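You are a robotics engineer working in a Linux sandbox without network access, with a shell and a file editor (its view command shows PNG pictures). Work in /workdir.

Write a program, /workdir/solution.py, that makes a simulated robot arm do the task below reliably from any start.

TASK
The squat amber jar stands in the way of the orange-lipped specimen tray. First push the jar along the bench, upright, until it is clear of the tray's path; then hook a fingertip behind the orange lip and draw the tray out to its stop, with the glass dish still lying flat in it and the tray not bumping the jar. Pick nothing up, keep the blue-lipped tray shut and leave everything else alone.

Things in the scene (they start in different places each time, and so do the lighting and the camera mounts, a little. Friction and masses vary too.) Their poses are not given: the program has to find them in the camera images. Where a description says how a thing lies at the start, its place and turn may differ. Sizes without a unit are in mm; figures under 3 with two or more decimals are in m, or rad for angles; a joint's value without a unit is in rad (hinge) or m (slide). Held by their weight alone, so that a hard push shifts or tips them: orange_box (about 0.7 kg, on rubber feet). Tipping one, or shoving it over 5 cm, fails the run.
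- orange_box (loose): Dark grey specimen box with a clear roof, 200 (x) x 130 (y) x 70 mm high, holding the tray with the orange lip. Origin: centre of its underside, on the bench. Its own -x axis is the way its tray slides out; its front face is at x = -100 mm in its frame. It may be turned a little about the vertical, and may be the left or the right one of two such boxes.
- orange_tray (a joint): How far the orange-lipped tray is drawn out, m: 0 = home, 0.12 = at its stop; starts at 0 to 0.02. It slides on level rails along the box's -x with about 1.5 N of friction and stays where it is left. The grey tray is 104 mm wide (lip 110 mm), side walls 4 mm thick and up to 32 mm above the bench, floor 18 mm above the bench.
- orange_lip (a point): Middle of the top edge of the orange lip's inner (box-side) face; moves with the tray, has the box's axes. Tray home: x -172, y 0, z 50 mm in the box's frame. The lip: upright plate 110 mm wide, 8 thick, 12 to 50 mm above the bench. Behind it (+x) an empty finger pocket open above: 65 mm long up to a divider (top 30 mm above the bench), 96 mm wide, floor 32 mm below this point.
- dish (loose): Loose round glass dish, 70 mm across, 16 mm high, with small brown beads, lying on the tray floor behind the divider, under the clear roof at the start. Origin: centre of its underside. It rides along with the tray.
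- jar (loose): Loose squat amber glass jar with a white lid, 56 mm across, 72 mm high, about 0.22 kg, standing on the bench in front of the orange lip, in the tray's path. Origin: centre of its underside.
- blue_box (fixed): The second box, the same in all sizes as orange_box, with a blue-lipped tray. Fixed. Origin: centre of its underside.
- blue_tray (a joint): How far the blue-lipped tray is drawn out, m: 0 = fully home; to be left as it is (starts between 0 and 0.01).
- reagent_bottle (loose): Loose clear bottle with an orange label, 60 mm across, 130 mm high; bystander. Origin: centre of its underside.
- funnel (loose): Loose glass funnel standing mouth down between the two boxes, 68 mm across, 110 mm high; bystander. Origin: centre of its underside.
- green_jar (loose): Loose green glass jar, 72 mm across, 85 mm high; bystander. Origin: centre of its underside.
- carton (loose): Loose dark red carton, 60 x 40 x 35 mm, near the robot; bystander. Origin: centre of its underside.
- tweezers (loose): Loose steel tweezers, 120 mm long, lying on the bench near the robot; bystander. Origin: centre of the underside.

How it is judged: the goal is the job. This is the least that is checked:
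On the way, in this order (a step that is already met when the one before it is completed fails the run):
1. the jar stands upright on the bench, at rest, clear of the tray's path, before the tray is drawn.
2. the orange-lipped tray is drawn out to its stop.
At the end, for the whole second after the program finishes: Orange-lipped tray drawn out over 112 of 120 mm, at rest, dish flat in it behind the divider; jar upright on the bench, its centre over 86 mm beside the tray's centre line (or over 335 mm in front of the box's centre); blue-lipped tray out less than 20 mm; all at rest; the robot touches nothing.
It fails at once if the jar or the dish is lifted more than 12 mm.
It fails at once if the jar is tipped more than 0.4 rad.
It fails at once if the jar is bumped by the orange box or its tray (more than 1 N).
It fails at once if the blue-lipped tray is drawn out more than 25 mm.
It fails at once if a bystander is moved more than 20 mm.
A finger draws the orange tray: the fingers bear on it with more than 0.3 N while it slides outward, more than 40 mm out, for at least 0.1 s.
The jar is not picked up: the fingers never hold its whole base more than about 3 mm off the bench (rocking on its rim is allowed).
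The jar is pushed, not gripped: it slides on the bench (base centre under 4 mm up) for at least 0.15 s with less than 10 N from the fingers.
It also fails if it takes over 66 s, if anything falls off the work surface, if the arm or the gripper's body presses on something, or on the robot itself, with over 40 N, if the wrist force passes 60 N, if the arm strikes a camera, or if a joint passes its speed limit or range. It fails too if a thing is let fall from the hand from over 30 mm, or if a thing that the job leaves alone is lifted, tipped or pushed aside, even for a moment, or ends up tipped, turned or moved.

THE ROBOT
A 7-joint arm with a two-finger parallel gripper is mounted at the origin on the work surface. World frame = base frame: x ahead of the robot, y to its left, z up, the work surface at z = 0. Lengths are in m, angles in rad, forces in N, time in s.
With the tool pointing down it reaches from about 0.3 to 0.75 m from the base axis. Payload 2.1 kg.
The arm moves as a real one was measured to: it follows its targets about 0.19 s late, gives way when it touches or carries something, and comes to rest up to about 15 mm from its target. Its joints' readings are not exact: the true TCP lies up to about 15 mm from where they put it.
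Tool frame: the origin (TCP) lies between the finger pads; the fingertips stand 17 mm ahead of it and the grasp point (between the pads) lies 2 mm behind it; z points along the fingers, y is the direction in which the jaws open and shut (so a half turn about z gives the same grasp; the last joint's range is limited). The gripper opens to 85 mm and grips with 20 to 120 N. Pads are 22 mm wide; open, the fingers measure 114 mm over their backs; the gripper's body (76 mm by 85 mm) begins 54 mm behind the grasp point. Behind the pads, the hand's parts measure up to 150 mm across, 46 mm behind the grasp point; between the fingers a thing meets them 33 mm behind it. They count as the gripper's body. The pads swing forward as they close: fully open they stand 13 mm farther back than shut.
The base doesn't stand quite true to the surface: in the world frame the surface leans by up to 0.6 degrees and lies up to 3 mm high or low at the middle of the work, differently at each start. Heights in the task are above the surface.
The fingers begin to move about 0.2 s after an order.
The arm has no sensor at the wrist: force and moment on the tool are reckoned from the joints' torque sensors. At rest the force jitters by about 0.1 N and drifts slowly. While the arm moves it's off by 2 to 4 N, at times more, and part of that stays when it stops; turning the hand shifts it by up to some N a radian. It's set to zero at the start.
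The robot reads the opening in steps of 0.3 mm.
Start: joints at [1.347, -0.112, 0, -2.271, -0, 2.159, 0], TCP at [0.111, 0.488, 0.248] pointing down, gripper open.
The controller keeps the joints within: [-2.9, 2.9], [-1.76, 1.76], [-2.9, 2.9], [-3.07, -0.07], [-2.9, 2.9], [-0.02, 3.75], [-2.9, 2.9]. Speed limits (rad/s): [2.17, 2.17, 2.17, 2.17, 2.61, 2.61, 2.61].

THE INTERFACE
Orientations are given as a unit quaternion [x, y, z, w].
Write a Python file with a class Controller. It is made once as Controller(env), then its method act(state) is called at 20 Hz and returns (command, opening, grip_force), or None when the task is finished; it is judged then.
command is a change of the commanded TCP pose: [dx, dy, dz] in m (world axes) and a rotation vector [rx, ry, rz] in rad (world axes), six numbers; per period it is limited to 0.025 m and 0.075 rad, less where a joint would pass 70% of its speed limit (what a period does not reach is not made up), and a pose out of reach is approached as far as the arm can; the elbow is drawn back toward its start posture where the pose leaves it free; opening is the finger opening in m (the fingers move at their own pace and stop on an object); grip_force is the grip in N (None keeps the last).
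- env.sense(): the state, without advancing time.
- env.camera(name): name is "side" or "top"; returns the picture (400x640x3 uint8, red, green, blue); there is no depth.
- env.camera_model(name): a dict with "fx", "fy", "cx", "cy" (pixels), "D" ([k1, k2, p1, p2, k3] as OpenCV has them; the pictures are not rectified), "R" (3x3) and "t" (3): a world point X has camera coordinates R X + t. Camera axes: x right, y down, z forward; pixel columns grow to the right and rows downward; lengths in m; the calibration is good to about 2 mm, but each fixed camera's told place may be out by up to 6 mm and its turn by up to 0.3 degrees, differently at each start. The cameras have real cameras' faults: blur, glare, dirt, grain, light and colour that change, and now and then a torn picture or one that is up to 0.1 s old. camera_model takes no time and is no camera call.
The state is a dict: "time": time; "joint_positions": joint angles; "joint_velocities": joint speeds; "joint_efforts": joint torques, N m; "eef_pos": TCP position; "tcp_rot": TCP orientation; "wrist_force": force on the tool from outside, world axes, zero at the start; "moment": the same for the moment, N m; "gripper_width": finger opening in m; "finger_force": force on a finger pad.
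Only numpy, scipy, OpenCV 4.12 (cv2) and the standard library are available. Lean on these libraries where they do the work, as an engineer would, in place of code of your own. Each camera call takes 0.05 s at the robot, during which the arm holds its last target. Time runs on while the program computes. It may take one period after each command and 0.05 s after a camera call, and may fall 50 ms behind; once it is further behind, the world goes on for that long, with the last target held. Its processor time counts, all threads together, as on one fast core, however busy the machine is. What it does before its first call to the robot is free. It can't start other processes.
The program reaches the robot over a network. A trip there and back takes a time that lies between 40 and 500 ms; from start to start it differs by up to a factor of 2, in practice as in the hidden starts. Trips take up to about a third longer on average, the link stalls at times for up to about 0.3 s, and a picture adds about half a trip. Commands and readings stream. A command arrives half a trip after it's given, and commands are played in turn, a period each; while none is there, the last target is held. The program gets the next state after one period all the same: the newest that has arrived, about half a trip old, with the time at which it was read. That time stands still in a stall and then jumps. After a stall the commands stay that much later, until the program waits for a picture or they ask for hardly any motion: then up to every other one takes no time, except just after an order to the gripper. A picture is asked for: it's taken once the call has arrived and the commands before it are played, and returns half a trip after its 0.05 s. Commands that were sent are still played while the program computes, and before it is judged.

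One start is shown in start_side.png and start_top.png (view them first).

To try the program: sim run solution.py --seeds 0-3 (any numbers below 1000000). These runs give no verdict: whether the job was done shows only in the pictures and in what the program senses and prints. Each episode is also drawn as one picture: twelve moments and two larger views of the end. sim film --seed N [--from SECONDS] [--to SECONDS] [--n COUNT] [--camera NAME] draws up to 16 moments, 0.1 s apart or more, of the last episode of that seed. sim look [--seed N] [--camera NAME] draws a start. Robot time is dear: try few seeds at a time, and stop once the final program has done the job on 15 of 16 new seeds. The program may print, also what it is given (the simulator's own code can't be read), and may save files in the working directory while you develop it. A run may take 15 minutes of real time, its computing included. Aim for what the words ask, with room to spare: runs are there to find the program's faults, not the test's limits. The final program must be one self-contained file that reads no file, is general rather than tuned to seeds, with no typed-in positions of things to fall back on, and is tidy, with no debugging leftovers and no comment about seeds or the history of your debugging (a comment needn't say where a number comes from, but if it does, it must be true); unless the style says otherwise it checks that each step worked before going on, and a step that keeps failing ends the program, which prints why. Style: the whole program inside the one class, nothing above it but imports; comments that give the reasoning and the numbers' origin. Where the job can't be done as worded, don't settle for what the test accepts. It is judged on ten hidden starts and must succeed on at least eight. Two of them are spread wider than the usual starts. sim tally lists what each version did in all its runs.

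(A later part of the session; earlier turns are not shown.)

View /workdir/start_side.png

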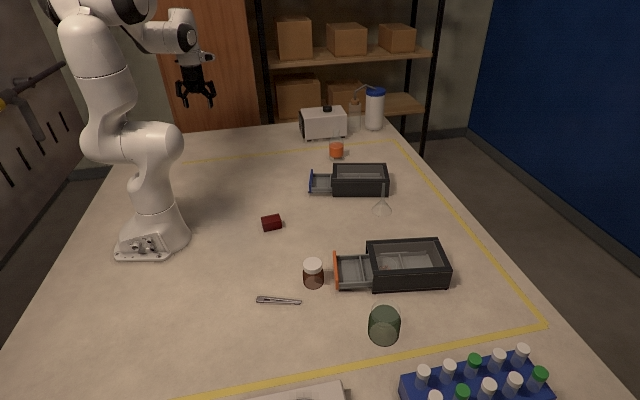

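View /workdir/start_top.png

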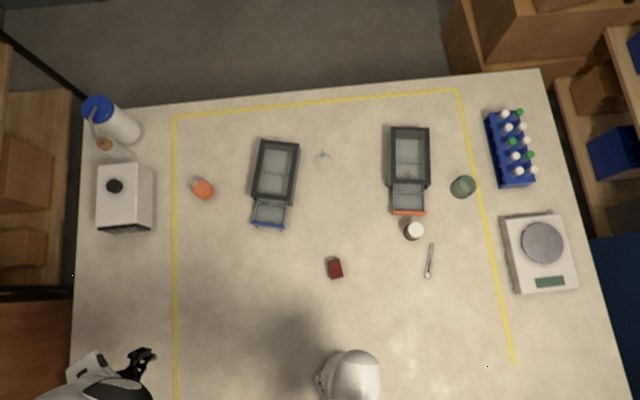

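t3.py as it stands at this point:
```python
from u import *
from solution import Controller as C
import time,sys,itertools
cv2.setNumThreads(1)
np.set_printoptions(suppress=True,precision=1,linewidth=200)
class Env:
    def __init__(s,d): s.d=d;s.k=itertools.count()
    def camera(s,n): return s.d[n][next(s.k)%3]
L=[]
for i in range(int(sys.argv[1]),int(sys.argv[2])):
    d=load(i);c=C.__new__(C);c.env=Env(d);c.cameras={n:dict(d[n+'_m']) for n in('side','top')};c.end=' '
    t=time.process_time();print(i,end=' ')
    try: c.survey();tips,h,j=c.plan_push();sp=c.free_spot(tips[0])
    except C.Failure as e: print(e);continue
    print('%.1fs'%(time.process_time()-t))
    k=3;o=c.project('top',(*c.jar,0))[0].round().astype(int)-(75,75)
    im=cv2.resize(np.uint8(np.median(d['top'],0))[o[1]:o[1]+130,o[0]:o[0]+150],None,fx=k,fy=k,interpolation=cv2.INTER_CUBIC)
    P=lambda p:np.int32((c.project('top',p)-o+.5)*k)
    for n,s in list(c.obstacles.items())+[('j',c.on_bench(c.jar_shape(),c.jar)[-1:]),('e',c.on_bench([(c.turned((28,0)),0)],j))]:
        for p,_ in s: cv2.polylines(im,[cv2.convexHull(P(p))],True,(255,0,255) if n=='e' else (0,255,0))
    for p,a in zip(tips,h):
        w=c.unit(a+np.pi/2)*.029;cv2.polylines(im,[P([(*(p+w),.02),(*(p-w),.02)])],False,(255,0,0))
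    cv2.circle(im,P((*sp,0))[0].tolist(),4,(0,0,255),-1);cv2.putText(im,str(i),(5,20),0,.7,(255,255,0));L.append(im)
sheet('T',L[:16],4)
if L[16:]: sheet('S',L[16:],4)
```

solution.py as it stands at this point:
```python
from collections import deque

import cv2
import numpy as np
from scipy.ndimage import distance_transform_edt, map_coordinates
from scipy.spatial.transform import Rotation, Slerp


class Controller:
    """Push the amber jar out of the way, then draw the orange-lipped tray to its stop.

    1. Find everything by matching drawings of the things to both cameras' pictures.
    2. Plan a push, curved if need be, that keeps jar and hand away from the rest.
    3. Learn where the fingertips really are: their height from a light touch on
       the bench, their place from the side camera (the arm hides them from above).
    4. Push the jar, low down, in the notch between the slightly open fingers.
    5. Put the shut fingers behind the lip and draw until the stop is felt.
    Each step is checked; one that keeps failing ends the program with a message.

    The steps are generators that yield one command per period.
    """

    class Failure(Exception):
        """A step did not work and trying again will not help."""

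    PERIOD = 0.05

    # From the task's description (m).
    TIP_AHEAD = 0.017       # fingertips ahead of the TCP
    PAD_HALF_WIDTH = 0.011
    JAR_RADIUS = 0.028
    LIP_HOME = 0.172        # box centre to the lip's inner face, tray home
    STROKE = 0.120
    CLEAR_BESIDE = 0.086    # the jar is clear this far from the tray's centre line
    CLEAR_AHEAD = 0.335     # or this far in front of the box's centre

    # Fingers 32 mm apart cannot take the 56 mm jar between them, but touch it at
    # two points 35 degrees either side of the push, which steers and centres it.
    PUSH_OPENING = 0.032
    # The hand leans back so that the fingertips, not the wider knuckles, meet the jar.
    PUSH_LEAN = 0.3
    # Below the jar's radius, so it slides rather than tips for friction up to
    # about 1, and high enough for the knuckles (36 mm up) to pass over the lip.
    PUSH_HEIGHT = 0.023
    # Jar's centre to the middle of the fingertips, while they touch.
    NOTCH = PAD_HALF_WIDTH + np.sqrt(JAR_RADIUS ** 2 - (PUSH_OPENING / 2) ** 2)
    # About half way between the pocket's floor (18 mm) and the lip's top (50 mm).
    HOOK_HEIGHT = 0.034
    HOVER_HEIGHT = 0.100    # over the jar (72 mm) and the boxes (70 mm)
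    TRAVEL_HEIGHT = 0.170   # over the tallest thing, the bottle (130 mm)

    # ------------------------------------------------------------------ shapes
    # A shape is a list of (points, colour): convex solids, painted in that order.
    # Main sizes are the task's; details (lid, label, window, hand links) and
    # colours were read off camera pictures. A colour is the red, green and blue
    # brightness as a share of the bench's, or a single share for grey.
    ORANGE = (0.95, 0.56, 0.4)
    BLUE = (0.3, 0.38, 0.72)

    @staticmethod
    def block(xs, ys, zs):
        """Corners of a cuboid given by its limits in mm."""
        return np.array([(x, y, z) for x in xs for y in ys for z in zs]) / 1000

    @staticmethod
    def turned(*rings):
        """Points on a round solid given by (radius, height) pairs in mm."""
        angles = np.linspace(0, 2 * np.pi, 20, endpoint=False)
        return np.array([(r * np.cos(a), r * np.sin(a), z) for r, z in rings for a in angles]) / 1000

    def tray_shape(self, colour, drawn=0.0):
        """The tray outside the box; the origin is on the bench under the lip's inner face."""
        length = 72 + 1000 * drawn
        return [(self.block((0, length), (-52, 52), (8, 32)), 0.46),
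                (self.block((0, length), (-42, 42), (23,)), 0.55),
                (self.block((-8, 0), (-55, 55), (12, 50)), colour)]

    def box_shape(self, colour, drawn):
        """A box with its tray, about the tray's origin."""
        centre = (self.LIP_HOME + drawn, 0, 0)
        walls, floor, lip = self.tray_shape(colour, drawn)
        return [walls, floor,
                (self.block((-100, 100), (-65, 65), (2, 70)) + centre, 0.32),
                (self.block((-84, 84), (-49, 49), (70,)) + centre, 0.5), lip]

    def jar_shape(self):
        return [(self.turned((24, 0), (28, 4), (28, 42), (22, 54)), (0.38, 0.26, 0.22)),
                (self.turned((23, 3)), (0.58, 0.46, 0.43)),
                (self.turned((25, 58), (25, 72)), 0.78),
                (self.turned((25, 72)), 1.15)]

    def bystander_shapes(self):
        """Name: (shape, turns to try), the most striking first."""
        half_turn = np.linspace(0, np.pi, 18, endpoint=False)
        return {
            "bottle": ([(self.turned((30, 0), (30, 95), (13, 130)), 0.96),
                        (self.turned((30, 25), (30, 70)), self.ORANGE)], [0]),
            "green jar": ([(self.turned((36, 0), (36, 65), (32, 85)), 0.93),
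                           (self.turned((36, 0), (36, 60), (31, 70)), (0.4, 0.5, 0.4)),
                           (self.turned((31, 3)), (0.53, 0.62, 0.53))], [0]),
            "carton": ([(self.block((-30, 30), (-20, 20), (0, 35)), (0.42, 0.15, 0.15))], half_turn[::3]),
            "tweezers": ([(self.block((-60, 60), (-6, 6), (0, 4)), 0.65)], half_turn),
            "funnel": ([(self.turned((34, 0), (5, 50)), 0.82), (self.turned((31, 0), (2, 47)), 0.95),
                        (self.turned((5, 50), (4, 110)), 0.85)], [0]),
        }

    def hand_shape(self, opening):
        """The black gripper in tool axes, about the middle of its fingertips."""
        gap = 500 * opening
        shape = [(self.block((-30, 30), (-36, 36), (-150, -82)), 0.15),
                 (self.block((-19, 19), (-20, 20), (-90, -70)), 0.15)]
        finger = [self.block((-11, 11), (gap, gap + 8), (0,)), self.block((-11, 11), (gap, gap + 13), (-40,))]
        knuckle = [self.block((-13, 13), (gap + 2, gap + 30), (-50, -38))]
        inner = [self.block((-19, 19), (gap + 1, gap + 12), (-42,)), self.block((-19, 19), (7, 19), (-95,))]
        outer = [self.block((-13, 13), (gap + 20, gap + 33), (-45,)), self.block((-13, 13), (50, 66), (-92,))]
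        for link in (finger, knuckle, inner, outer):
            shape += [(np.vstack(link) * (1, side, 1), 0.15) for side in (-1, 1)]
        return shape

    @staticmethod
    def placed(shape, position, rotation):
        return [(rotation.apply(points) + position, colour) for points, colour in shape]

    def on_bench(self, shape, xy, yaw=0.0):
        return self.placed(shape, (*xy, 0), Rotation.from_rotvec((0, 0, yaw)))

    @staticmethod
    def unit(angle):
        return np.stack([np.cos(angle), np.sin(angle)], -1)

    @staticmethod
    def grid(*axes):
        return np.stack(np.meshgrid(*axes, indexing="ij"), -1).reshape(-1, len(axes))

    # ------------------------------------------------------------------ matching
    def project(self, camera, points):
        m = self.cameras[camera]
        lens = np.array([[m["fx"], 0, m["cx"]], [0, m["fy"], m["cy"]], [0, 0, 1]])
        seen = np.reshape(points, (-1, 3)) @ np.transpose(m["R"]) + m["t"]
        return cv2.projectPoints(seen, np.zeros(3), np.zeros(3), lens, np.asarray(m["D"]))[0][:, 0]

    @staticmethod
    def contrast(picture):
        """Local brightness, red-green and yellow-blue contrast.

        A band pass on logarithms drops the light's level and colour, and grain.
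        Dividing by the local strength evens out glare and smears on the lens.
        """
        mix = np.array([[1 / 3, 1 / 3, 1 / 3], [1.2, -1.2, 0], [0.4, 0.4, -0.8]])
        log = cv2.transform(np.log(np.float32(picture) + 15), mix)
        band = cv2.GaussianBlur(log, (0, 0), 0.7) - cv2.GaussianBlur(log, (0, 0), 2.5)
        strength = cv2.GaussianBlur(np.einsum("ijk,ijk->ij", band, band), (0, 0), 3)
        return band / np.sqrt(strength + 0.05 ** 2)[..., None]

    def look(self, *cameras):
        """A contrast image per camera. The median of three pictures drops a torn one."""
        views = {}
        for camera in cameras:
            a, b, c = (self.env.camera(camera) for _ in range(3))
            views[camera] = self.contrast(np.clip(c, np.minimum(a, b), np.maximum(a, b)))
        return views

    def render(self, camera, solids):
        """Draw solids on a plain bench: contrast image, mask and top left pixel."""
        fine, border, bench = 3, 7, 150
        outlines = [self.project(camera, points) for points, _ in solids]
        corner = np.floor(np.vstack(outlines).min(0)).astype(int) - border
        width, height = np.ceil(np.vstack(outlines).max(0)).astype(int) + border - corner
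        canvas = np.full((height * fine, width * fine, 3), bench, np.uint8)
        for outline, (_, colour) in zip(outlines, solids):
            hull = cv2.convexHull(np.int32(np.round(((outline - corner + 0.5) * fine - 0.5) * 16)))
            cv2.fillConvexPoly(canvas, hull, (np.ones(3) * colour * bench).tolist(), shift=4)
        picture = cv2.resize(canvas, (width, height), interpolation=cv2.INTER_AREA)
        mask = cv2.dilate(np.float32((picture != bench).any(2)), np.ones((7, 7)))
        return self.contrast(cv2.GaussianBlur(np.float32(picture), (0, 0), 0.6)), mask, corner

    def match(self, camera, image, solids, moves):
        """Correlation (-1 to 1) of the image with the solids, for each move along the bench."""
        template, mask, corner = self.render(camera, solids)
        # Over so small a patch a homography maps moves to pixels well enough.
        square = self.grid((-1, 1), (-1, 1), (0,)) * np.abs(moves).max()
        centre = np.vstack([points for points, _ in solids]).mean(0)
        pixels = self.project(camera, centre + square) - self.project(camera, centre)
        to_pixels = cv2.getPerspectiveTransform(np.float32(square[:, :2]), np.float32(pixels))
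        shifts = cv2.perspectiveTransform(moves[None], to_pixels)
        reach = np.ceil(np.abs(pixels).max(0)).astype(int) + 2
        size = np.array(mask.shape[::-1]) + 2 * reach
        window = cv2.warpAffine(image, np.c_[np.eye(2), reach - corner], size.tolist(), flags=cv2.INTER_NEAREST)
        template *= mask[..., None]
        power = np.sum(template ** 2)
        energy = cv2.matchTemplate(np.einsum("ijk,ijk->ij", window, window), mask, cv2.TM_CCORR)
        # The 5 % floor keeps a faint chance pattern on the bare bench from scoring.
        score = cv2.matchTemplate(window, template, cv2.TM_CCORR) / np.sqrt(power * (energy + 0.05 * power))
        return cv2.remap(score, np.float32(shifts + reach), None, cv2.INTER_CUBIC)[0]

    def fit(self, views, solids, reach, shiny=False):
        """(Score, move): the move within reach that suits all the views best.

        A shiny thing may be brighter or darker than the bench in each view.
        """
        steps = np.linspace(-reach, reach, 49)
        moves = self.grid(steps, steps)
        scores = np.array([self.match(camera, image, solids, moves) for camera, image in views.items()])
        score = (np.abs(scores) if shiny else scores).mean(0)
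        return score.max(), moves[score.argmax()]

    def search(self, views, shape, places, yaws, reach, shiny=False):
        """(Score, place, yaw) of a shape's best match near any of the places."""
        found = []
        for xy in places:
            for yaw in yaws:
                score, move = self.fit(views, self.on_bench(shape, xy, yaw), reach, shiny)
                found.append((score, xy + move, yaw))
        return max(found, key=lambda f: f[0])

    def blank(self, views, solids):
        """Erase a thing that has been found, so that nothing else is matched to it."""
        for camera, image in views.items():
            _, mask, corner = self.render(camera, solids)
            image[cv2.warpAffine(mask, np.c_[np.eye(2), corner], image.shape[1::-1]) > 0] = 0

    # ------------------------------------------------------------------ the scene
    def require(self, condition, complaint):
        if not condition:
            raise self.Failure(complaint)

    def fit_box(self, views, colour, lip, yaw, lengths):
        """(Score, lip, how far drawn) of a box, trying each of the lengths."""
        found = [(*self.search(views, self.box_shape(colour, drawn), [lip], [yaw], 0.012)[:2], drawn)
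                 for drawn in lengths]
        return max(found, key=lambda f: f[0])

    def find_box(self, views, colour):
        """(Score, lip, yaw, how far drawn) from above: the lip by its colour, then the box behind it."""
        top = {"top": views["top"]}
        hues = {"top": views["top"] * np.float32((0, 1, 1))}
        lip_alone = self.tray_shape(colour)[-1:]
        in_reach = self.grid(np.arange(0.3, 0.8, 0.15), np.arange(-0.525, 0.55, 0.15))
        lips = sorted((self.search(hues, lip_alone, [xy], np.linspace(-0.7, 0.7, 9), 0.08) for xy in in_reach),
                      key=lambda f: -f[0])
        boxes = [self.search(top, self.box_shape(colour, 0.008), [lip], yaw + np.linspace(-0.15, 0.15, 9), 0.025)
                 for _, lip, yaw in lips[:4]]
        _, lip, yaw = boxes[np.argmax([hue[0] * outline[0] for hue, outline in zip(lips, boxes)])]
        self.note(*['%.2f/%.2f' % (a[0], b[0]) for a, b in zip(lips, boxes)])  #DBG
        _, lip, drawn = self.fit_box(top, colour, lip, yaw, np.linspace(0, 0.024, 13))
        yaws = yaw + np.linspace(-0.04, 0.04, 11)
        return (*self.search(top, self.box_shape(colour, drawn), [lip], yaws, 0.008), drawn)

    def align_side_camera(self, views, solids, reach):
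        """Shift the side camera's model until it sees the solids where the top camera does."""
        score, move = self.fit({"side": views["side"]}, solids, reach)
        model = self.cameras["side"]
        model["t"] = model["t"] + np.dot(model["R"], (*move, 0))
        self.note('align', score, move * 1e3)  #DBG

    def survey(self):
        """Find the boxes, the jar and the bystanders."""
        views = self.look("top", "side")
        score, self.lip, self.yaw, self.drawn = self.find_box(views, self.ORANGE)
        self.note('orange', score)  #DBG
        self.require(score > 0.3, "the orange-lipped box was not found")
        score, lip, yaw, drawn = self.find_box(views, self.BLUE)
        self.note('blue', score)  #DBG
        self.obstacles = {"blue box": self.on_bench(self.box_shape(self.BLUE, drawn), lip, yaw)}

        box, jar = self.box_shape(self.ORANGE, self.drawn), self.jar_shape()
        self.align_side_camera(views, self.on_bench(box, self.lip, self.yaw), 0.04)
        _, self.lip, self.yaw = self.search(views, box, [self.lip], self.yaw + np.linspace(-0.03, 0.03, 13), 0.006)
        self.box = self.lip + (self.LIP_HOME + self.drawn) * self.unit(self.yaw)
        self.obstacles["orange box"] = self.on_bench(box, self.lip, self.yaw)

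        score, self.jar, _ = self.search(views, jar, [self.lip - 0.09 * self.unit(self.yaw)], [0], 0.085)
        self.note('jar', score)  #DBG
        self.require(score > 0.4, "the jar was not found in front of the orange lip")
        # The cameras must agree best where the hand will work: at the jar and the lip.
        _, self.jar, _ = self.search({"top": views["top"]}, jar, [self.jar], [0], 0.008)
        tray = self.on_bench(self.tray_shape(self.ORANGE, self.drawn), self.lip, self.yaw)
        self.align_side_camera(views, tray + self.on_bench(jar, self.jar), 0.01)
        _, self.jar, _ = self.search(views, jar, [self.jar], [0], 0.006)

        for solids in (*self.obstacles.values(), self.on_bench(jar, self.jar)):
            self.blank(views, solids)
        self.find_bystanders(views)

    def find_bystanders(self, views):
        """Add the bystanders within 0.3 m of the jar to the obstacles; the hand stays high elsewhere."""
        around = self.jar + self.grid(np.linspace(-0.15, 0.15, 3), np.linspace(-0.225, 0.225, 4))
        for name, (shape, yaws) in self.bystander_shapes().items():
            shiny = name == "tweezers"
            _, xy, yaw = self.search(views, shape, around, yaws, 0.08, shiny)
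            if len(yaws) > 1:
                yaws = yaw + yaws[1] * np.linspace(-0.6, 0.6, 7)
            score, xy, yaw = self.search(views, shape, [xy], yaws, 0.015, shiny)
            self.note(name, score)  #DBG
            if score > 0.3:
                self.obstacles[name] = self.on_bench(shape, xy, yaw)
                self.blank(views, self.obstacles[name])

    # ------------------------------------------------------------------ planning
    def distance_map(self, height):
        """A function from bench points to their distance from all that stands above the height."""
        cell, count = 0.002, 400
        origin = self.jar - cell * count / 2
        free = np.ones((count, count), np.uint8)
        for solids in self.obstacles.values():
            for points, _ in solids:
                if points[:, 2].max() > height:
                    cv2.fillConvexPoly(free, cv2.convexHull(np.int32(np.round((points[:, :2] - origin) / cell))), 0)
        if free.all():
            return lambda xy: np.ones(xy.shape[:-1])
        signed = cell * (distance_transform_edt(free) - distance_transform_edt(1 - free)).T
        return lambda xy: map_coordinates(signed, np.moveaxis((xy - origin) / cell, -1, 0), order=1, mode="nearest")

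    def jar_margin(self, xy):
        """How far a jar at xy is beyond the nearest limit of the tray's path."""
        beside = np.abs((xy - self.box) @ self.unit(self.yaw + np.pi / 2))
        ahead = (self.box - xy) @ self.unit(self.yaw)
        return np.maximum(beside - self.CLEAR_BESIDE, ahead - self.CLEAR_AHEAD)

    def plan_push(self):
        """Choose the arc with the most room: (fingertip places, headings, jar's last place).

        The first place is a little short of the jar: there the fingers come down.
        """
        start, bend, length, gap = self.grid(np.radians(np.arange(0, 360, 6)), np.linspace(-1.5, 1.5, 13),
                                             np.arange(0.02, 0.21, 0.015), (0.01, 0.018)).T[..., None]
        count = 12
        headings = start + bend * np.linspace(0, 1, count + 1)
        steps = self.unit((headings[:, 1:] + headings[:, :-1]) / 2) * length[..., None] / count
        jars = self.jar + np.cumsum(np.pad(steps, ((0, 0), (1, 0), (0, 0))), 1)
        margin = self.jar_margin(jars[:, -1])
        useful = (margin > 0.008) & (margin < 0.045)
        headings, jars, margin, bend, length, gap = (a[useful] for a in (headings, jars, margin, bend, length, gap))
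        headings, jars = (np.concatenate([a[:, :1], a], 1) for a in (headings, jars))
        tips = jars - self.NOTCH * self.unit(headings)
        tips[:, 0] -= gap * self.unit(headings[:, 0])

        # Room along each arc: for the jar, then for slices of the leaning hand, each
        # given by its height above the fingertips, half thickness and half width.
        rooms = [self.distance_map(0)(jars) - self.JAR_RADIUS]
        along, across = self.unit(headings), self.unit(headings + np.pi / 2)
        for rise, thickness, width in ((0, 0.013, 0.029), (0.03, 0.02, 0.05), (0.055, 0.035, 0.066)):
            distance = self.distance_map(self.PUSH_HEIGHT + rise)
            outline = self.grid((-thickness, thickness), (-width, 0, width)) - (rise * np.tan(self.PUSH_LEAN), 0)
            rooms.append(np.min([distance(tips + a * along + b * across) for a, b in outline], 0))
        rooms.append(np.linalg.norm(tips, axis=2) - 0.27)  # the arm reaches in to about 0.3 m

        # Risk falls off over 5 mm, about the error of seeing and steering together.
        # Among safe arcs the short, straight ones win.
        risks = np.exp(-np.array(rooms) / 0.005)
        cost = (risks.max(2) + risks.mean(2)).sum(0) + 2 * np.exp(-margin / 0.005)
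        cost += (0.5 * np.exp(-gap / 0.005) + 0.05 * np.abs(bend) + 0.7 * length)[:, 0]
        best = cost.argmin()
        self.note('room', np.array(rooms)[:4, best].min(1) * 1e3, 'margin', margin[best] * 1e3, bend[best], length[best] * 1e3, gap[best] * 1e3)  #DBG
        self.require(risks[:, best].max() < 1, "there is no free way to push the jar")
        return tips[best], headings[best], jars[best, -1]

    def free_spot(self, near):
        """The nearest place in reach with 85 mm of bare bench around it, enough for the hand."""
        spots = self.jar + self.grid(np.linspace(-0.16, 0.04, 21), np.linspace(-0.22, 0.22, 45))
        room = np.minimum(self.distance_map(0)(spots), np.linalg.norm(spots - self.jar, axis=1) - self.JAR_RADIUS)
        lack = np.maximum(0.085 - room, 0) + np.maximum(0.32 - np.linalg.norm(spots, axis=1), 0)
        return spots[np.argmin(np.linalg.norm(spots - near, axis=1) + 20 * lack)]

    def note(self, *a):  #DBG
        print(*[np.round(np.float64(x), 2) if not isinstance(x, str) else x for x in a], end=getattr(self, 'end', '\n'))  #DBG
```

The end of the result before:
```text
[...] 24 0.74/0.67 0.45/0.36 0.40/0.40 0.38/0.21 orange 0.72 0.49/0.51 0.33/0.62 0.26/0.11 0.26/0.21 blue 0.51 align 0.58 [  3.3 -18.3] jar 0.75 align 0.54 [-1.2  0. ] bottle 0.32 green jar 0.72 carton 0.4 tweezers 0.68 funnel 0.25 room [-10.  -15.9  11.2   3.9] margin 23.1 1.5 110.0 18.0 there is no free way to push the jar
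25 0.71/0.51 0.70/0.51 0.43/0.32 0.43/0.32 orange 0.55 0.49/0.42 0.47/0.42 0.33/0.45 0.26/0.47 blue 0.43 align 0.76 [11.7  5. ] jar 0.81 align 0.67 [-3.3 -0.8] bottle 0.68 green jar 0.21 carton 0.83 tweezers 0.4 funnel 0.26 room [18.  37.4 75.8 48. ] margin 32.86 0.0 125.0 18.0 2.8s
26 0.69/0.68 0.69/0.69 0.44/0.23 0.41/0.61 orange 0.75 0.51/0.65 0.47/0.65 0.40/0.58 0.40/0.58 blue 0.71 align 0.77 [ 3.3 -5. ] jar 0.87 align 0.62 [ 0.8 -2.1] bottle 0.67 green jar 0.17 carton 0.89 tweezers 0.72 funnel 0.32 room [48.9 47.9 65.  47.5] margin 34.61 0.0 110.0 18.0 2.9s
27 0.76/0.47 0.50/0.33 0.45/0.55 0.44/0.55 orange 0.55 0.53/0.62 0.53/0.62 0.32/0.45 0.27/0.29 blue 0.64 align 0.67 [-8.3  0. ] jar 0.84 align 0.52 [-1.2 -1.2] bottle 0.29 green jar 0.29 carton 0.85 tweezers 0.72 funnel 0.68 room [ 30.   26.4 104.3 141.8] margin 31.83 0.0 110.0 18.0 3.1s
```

```bash
cd /workdir; python3 - <<'E'
s=open('solution.py').read()
a=s.index("        boxes = [self.search(top, self.box_shape(colour, 0.008)");b=s.index("    def align_side_camera")
s=s[:a]+'''        candidates = []
        for _, lip, yaw in lips[:3]:
            _, lip, yaw = self.search(hues, lip_alone, [lip], yaw + np.linspace(-0.15, 0.15, 9), 0.04)
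            _, lip, drawn = self.fit_box(top, colour, lip, yaw, np.linspace(0, 0.021, 4))
            _, lip, yaw = self.search(top, self.box_shape(colour, drawn), [lip], yaw + np.linspace(-0.08, 0.08, 9), 0.01)
            outline, lip, drawn = self.fit_box(top, colour, lip, yaw, np.linspace(0, 0.024, 9))
            # The other box has the same outline, but the opposite hue on its lip.
            hue = self.search(hues, lip_alone, [lip], [yaw], 0.003)[0]
            candidates.append((np.sqrt(max(outline * hue, 0)), lip, yaw, drawn))
        return max(candidates, key=lambda f: f[0])

'''+s[b:]
a=s.index('        """Name: (shape, turns');b=s.index("    def hand_shape")
s=s[:a]+'''        """Name: (shape, turns to try, least score), the most striking first."""
        half_turn = np.linspace(0, np.pi, 18, endpoint=False)
        return {
            "carton": ([(self.block((-30, 30), (-20, 20), (0, 35)), (0.42, 0.15, 0.15))], half_turn[::3], 0.45),
            "green jar": ([(self.turned((36, 0), (36, 65), (32, 85)), 0.93),
                           (self.turned((36, 0), (36, 60), (31, 70)), (0.4, 0.5, 0.4)),
                           (self.turned((31, 3)), (0.53, 0.62, 0.53))], [0], 0.4),
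            "bottle": ([(self.turned((30, 0), (30, 95), (13, 130)), 0.96),
                        (self.turned((30, 25), (30, 70)), self.ORANGE)], [0], 0.35),
            "tweezers": ([(self.block((-60, 60), (-6, 6), (0, 4)), 0.65)], half_turn, 0.3),
            "funnel": ([(self.turned((34, 0), (5, 50)), 0.85), (self.turned((31, 0), (2, 47)), 0.96),
                        (self.turned((5, 50), (4, 110)), 0.88)], [0], 0.3),
        }

'''+s[b:]
s=s.replace("(shape, yaws) in self.by","(shape, yaws, least) in self.by").replace("if score > 0.3:\n","if score > least:\n")
s=s.replace('''            _, xy, yaw = self.search(views, shape, around, yaws, 0.08, shiny)
''','''            # Stressing colour tells the grey tweezers from the yellow tape on the bench.
            seen = {camera: image * np.float32((1, 2, 3) if shiny else 1) for camera, image in views.items()}
            _, xy, yaw = self.search(seen, shape, around, yaws, 0.08, shiny)
''').replace("self.search(views, shape, [xy], yaws, 0.015, shiny)","self.search(seen, shape, [xy], yaws, 0.015, shiny)")
s=s.replace('''        self.box = self.lip + (self.LIP''','''        _, self.lip, self.drawn = self.fit_box(views, self.ORANGE, self.lip, self.yaw, self.drawn + np.linspace(-0.004, 0.004, 9))
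        self.box = self.lip + (self.LIP''')
open('solution.py','w').write(s)
E
export OMP_NUM_THREADS=1 OPENBLAS_NUM_THREADS=1; python3 t3.py 0 28
```

View /workdir/pics/T.png

View /workdir/pics/S.png

```text
0 orange 0.67 blue 0.64 align 0.74 [-8.3  0. ] jar 0.81 align 0.56 [0.4 2.9] carton 0.87 green jar 0.28 bottle 0.57 tweezers 0.53 funnel 0.35 room [23.9 20.9 71.6 56.5] margin 37.71 0.0 140.0 18.0 2.9s
1 orange 0.72 blue 0.61 align 0.67 [  5. -20.] jar 0.77 align 0.5 [-0.4  2.5] carton 0.26 green jar 0.74 bottle 0.12 tweezers 0.64 funnel 0.25 room [ 50.2  47.2 105.8 109.5] margin 39.59 0.0 125.0 18.0 3.3s
2 orange 0.77 blue 0.63 align 0.65 [-5.  0.] jar 0.83 align 0.54 [0.8 3.3] carton 0.84 green jar 0.29 bottle 0.59 tweezers 0.52 funnel 0.26 room [ 34.8  33.7 104.3 176.8] margin 35.97 0.0 110.0 18.0 3.1s
3 orange 0.66 blue 0.54 align 0.35 [ -5.  -11.7] jar 0.67 align 0.54 [3.3 5.8] carton 0.79 green jar 0.68 bottle 0.2 tweezers 0.71 funnel 0.26 room [ 40.   39.  100.  208.7] margin 35.46 0.0 95.0 18.0 3.1s
4 orange 0.7 blue 0.63 align 0.69 [ 0.  -1.7] jar 0.83 align 0.61 [-1.2 -0.8] carton 0.84 green jar 0.24 bottle 0.64 tweezers 0.34 funnel 0.25 room [ 26.1  24.2  88.7 104.7] margin 34.87 0.0 125.0 18.0 3.2s
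5 orange 0.72 blue 0.52 align 0.69 [ 1.7 -5. ] jar 0.77 align 0.6 [-1.2  0.4] carton 0.77 green jar 0.7 bottle 0.15 tweezers 0.54 funnel 0.22 room [18.3 17.4 93.1 68.5] margin 43.11 0.0 110.0 18.0 3.4s
6 orange 0.62 blue 0.57 align 0.79 [5.  6.7] jar 0.86 align 0.64 [-0.4  1.2] carton 0.89 green jar 0.17 bottle 0.51 tweezers 0.46 funnel 0.38 room [40.  35.  94.  87.7] margin 38.02 0.0 110.0 18.0 2.9s
7 orange 0.7 blue 0.51 align 0.6 [-3.3  3.3] jar 0.8 align 0.55 [-0.8 -1.2] carton 0.84 green jar 0.73 bottle 0.14 tweezers 0.74 funnel 0.26 room [ 36.5  35.5 102.  112.8] margin 29.87 0.0 110.0 18.0 3.2s
8 orange 0.67 blue 0.58 align 0.79 [ -3.3 -15. ] jar 0.8 align 0.66 [-0.4  2.1] carton 0.82 green jar 0.19 bottle 0.67 tweezers 0.35 funnel 0.62 room [ 30.   27.4  91.7 107.8] margin 34.24 0.0 125.0 18.0 3.0s
9 orange 0.73 blue 0.59 align 0.71 [-11.7  -3.3] jar 0.81 align 0.61 [-0.4  1.7] carton 0.83 green jar 0.77 bottle 0.12 tweezers 0.54 funnel 0.31 room [ 26.9  23.   86.  130. ] margin 36.86 0.0 140.0 18.0 3.0s
10 orange 0.66 blue 0.6 align 0.73 [-1.7 10. ] jar 0.78 align 0.58 [-0.4  3.3] carton 0.87 green jar 0.23 bottle 0.7 tweezers 0.45 funnel 0.42 room [19.5 18.5 35.8 14.5] margin 31.98 0.0 140.0 18.0 2.8s
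11 orange 0.7 blue 0.62 align 0.78 [10.   1.7] jar 0.86 align 0.68 [-4.2 -2.5] carton 0.88 green jar 0.17 bottle 0.68 tweezers 0.29 funnel 0.19 room [ 40.3  36.5 105.1 132. ] margin 26.19 0.0 95.0 18.0 2.8s
12 orange 0.69 blue 0.65 align 0.64 [-5.   3.3] jar 0.81 align 0.61 [-1.7 -2.5] carton 0.79 green jar 0.73 bottle 0.15 tweezers 0.52 funnel 0.27 room [ 18.4  13.2  89.1 188.2] margin 37.83 0.0 125.0 18.0 3.2s
13 orange 0.75 blue 0.59 align 0.69 [-8.3 -5. ] jar 0.77 align 0.54 [-0.4  2.9] carton 0.8 green jar 0.77 bottle 0.13 tweezers 0.46 funnel 0.23 room [ 20.   17.   92.  117.4] margin 36.77 0.0 125.0 18.0 3.0s
14 orange 0.44 blue 0.57 align 0.49 [ 16.7 -18.3] jar 0.42 align 0.16 [-10.   -3.3] carton 0.66 green jar 0.42 bottle 0.12 tweezers 0.59 funnel 0.31 room [22.  37.8 95.9 79.4] margin 29.88 0.0 110.0 18.0 3.5s
15 orange 0.71 blue 0.45 align 0.76 [ -1.7 -11.7] jar 0.78 align 0.55 [-1.7 -3.3] carton 0.37 green jar 0.25 bottle 0.66 tweezers 0.51 funnel 0.42 room [35.9 33.8 45.6 28.1] margin 33.13 0.0 95.0 18.0 2.7s
16 orange 0.7 blue 0.59 align 0.65 [3.3 5. ] jar 0.8 align 0.68 [-0.8 -2.1] carton 0.85 green jar 0.71 bottle 0.13 tweezers 0.5 funnel 0.21 room [15.7 16.9 74.6 46.9] margin 20.84 -1.0 95.0 18.0 2.9s
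17 orange 0.73 blue 0.59 align 0.68 [ 3.3 -6.7] jar 0.79 align 0.53 [-2.1  1.2] carton 0.83 green jar 0.26 bottle 0.62 tweezers 0.41 funnel 0.2 room [ 24.8  24.6  76.1 105.5] margin 37.87 0.0 110.0 18.0 2.8s
18 orange 0.74 blue 0.63 align 0.67 [1.7 6.7] jar 0.84 align 0.57 [-1.7 -2.1] carton 0.82 green jar 0.77 bottle 0.1 tweezers 0.64 funnel 0.17 room [32.3 34.  96.7 94.2] margin 33.18 0.0 95.0 18.0 3.0s
19 orange 0.64 blue 0.58 align 0.61 [-1.7 -8.3] jar 0.85 align 0.61 [-1.2 -1.7] carton 0.84 green jar 0.71 bottle 0.16 tweezers 0.39 funnel 0.19 room [21.5 19.4 64.2 38. ] margin 29.57 0.0 110.0 18.0 2.9s
20 orange 0.68 blue 0.63 align 0.72 [-1.7  0. ] jar 0.8 align 0.67 [ 0.4 -2.1] carton 0.81 green jar 0.67 bottle 0.13 tweezers 0.62 funnel 0.22 room [ 38.   37.  102.  211.9] margin 38.37 0.0 110.0 18.0 2.8s
21 orange 0.61 blue 0.57 align 0.65 [-11.7 -16.7] jar 0.75 align 0.5 [0.  2.9] carton 0.74 green jar 0.25 bottle 0.56 tweezers 0.62 funnel 0.27 room [25.1 23.9 98.5 97.5] margin 37.37 0.0 110.0 18.0 2.8s
22 orange 0.69 blue 0.43 align 0.49 [0.  1.7] jar 0.77 align 0.55 [-0.8  1.7] carton 0.75 green jar 0.76 bottle 0.16 tweezers 0.62 funnel 0.25 room [ 40.   36.2 103.8 118. ] margin 40.91 0.0 110.0 18.0 2.9s
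23 orange 0.67 blue 0.39 align 0.78 [-11.7  -1.7] jar 0.83 align 0.66 [-0.8 -2.9] carton 0.79 green jar 0.19 bottle 0.56 tweezers 0.48 funnel 0.67 room [ 39.2  38.1 106.7  96.1] margin 40.77 0.0 125.0 18.0 2.8s
24 orange 0.75 blue 0.51 align 0.54 [  3.3 -18.3] jar 0.77 align 0.55 [-1.2 -0.8] carton 0.77 green jar 0.72 bottle 0.15 tweezers 0.66 funnel 0.23 room [ 18.5  13.1  81.9 157.9] margin 30.9 -0.5 125.0 10.0 3.0s
25 orange 0.64 blue 0.48 align 0.75 [10.   3.3] jar 0.82 align 0.64 [-1.7 -0.4] carton 0.8 green jar 0.23 bottle 0.68 tweezers 0.37 funnel 0.24 room [18.  35.  75.8 48. ] margin 35.45 0.0 125.0 18.0 2.9s
26 orange 0.74 blue 0.61 align 0.77 [ 3.3 -5. ] jar 0.85 align 0.62 [ 0.8 -2.1] carton 0.89 green jar 0.17 bottle 0.67 tweezers 0.69 funnel 0.33 room [47.4 46.5 65.  47.5] margin 33.84 0.0 110.0 18.0 2.9s
27 orange 0.65 blue 0.59 align 0.66 [-8.3  0. ] jar 0.83 align 0.52 [-0.8 -0.4] carton 0.86 green jar 0.3 bottle 0.16 tweezers 0.67 funnel 0.68 room [ 30.   26.6 102.4 141.8] margin 29.9 0.0 110.0 18.0 3.0s
```

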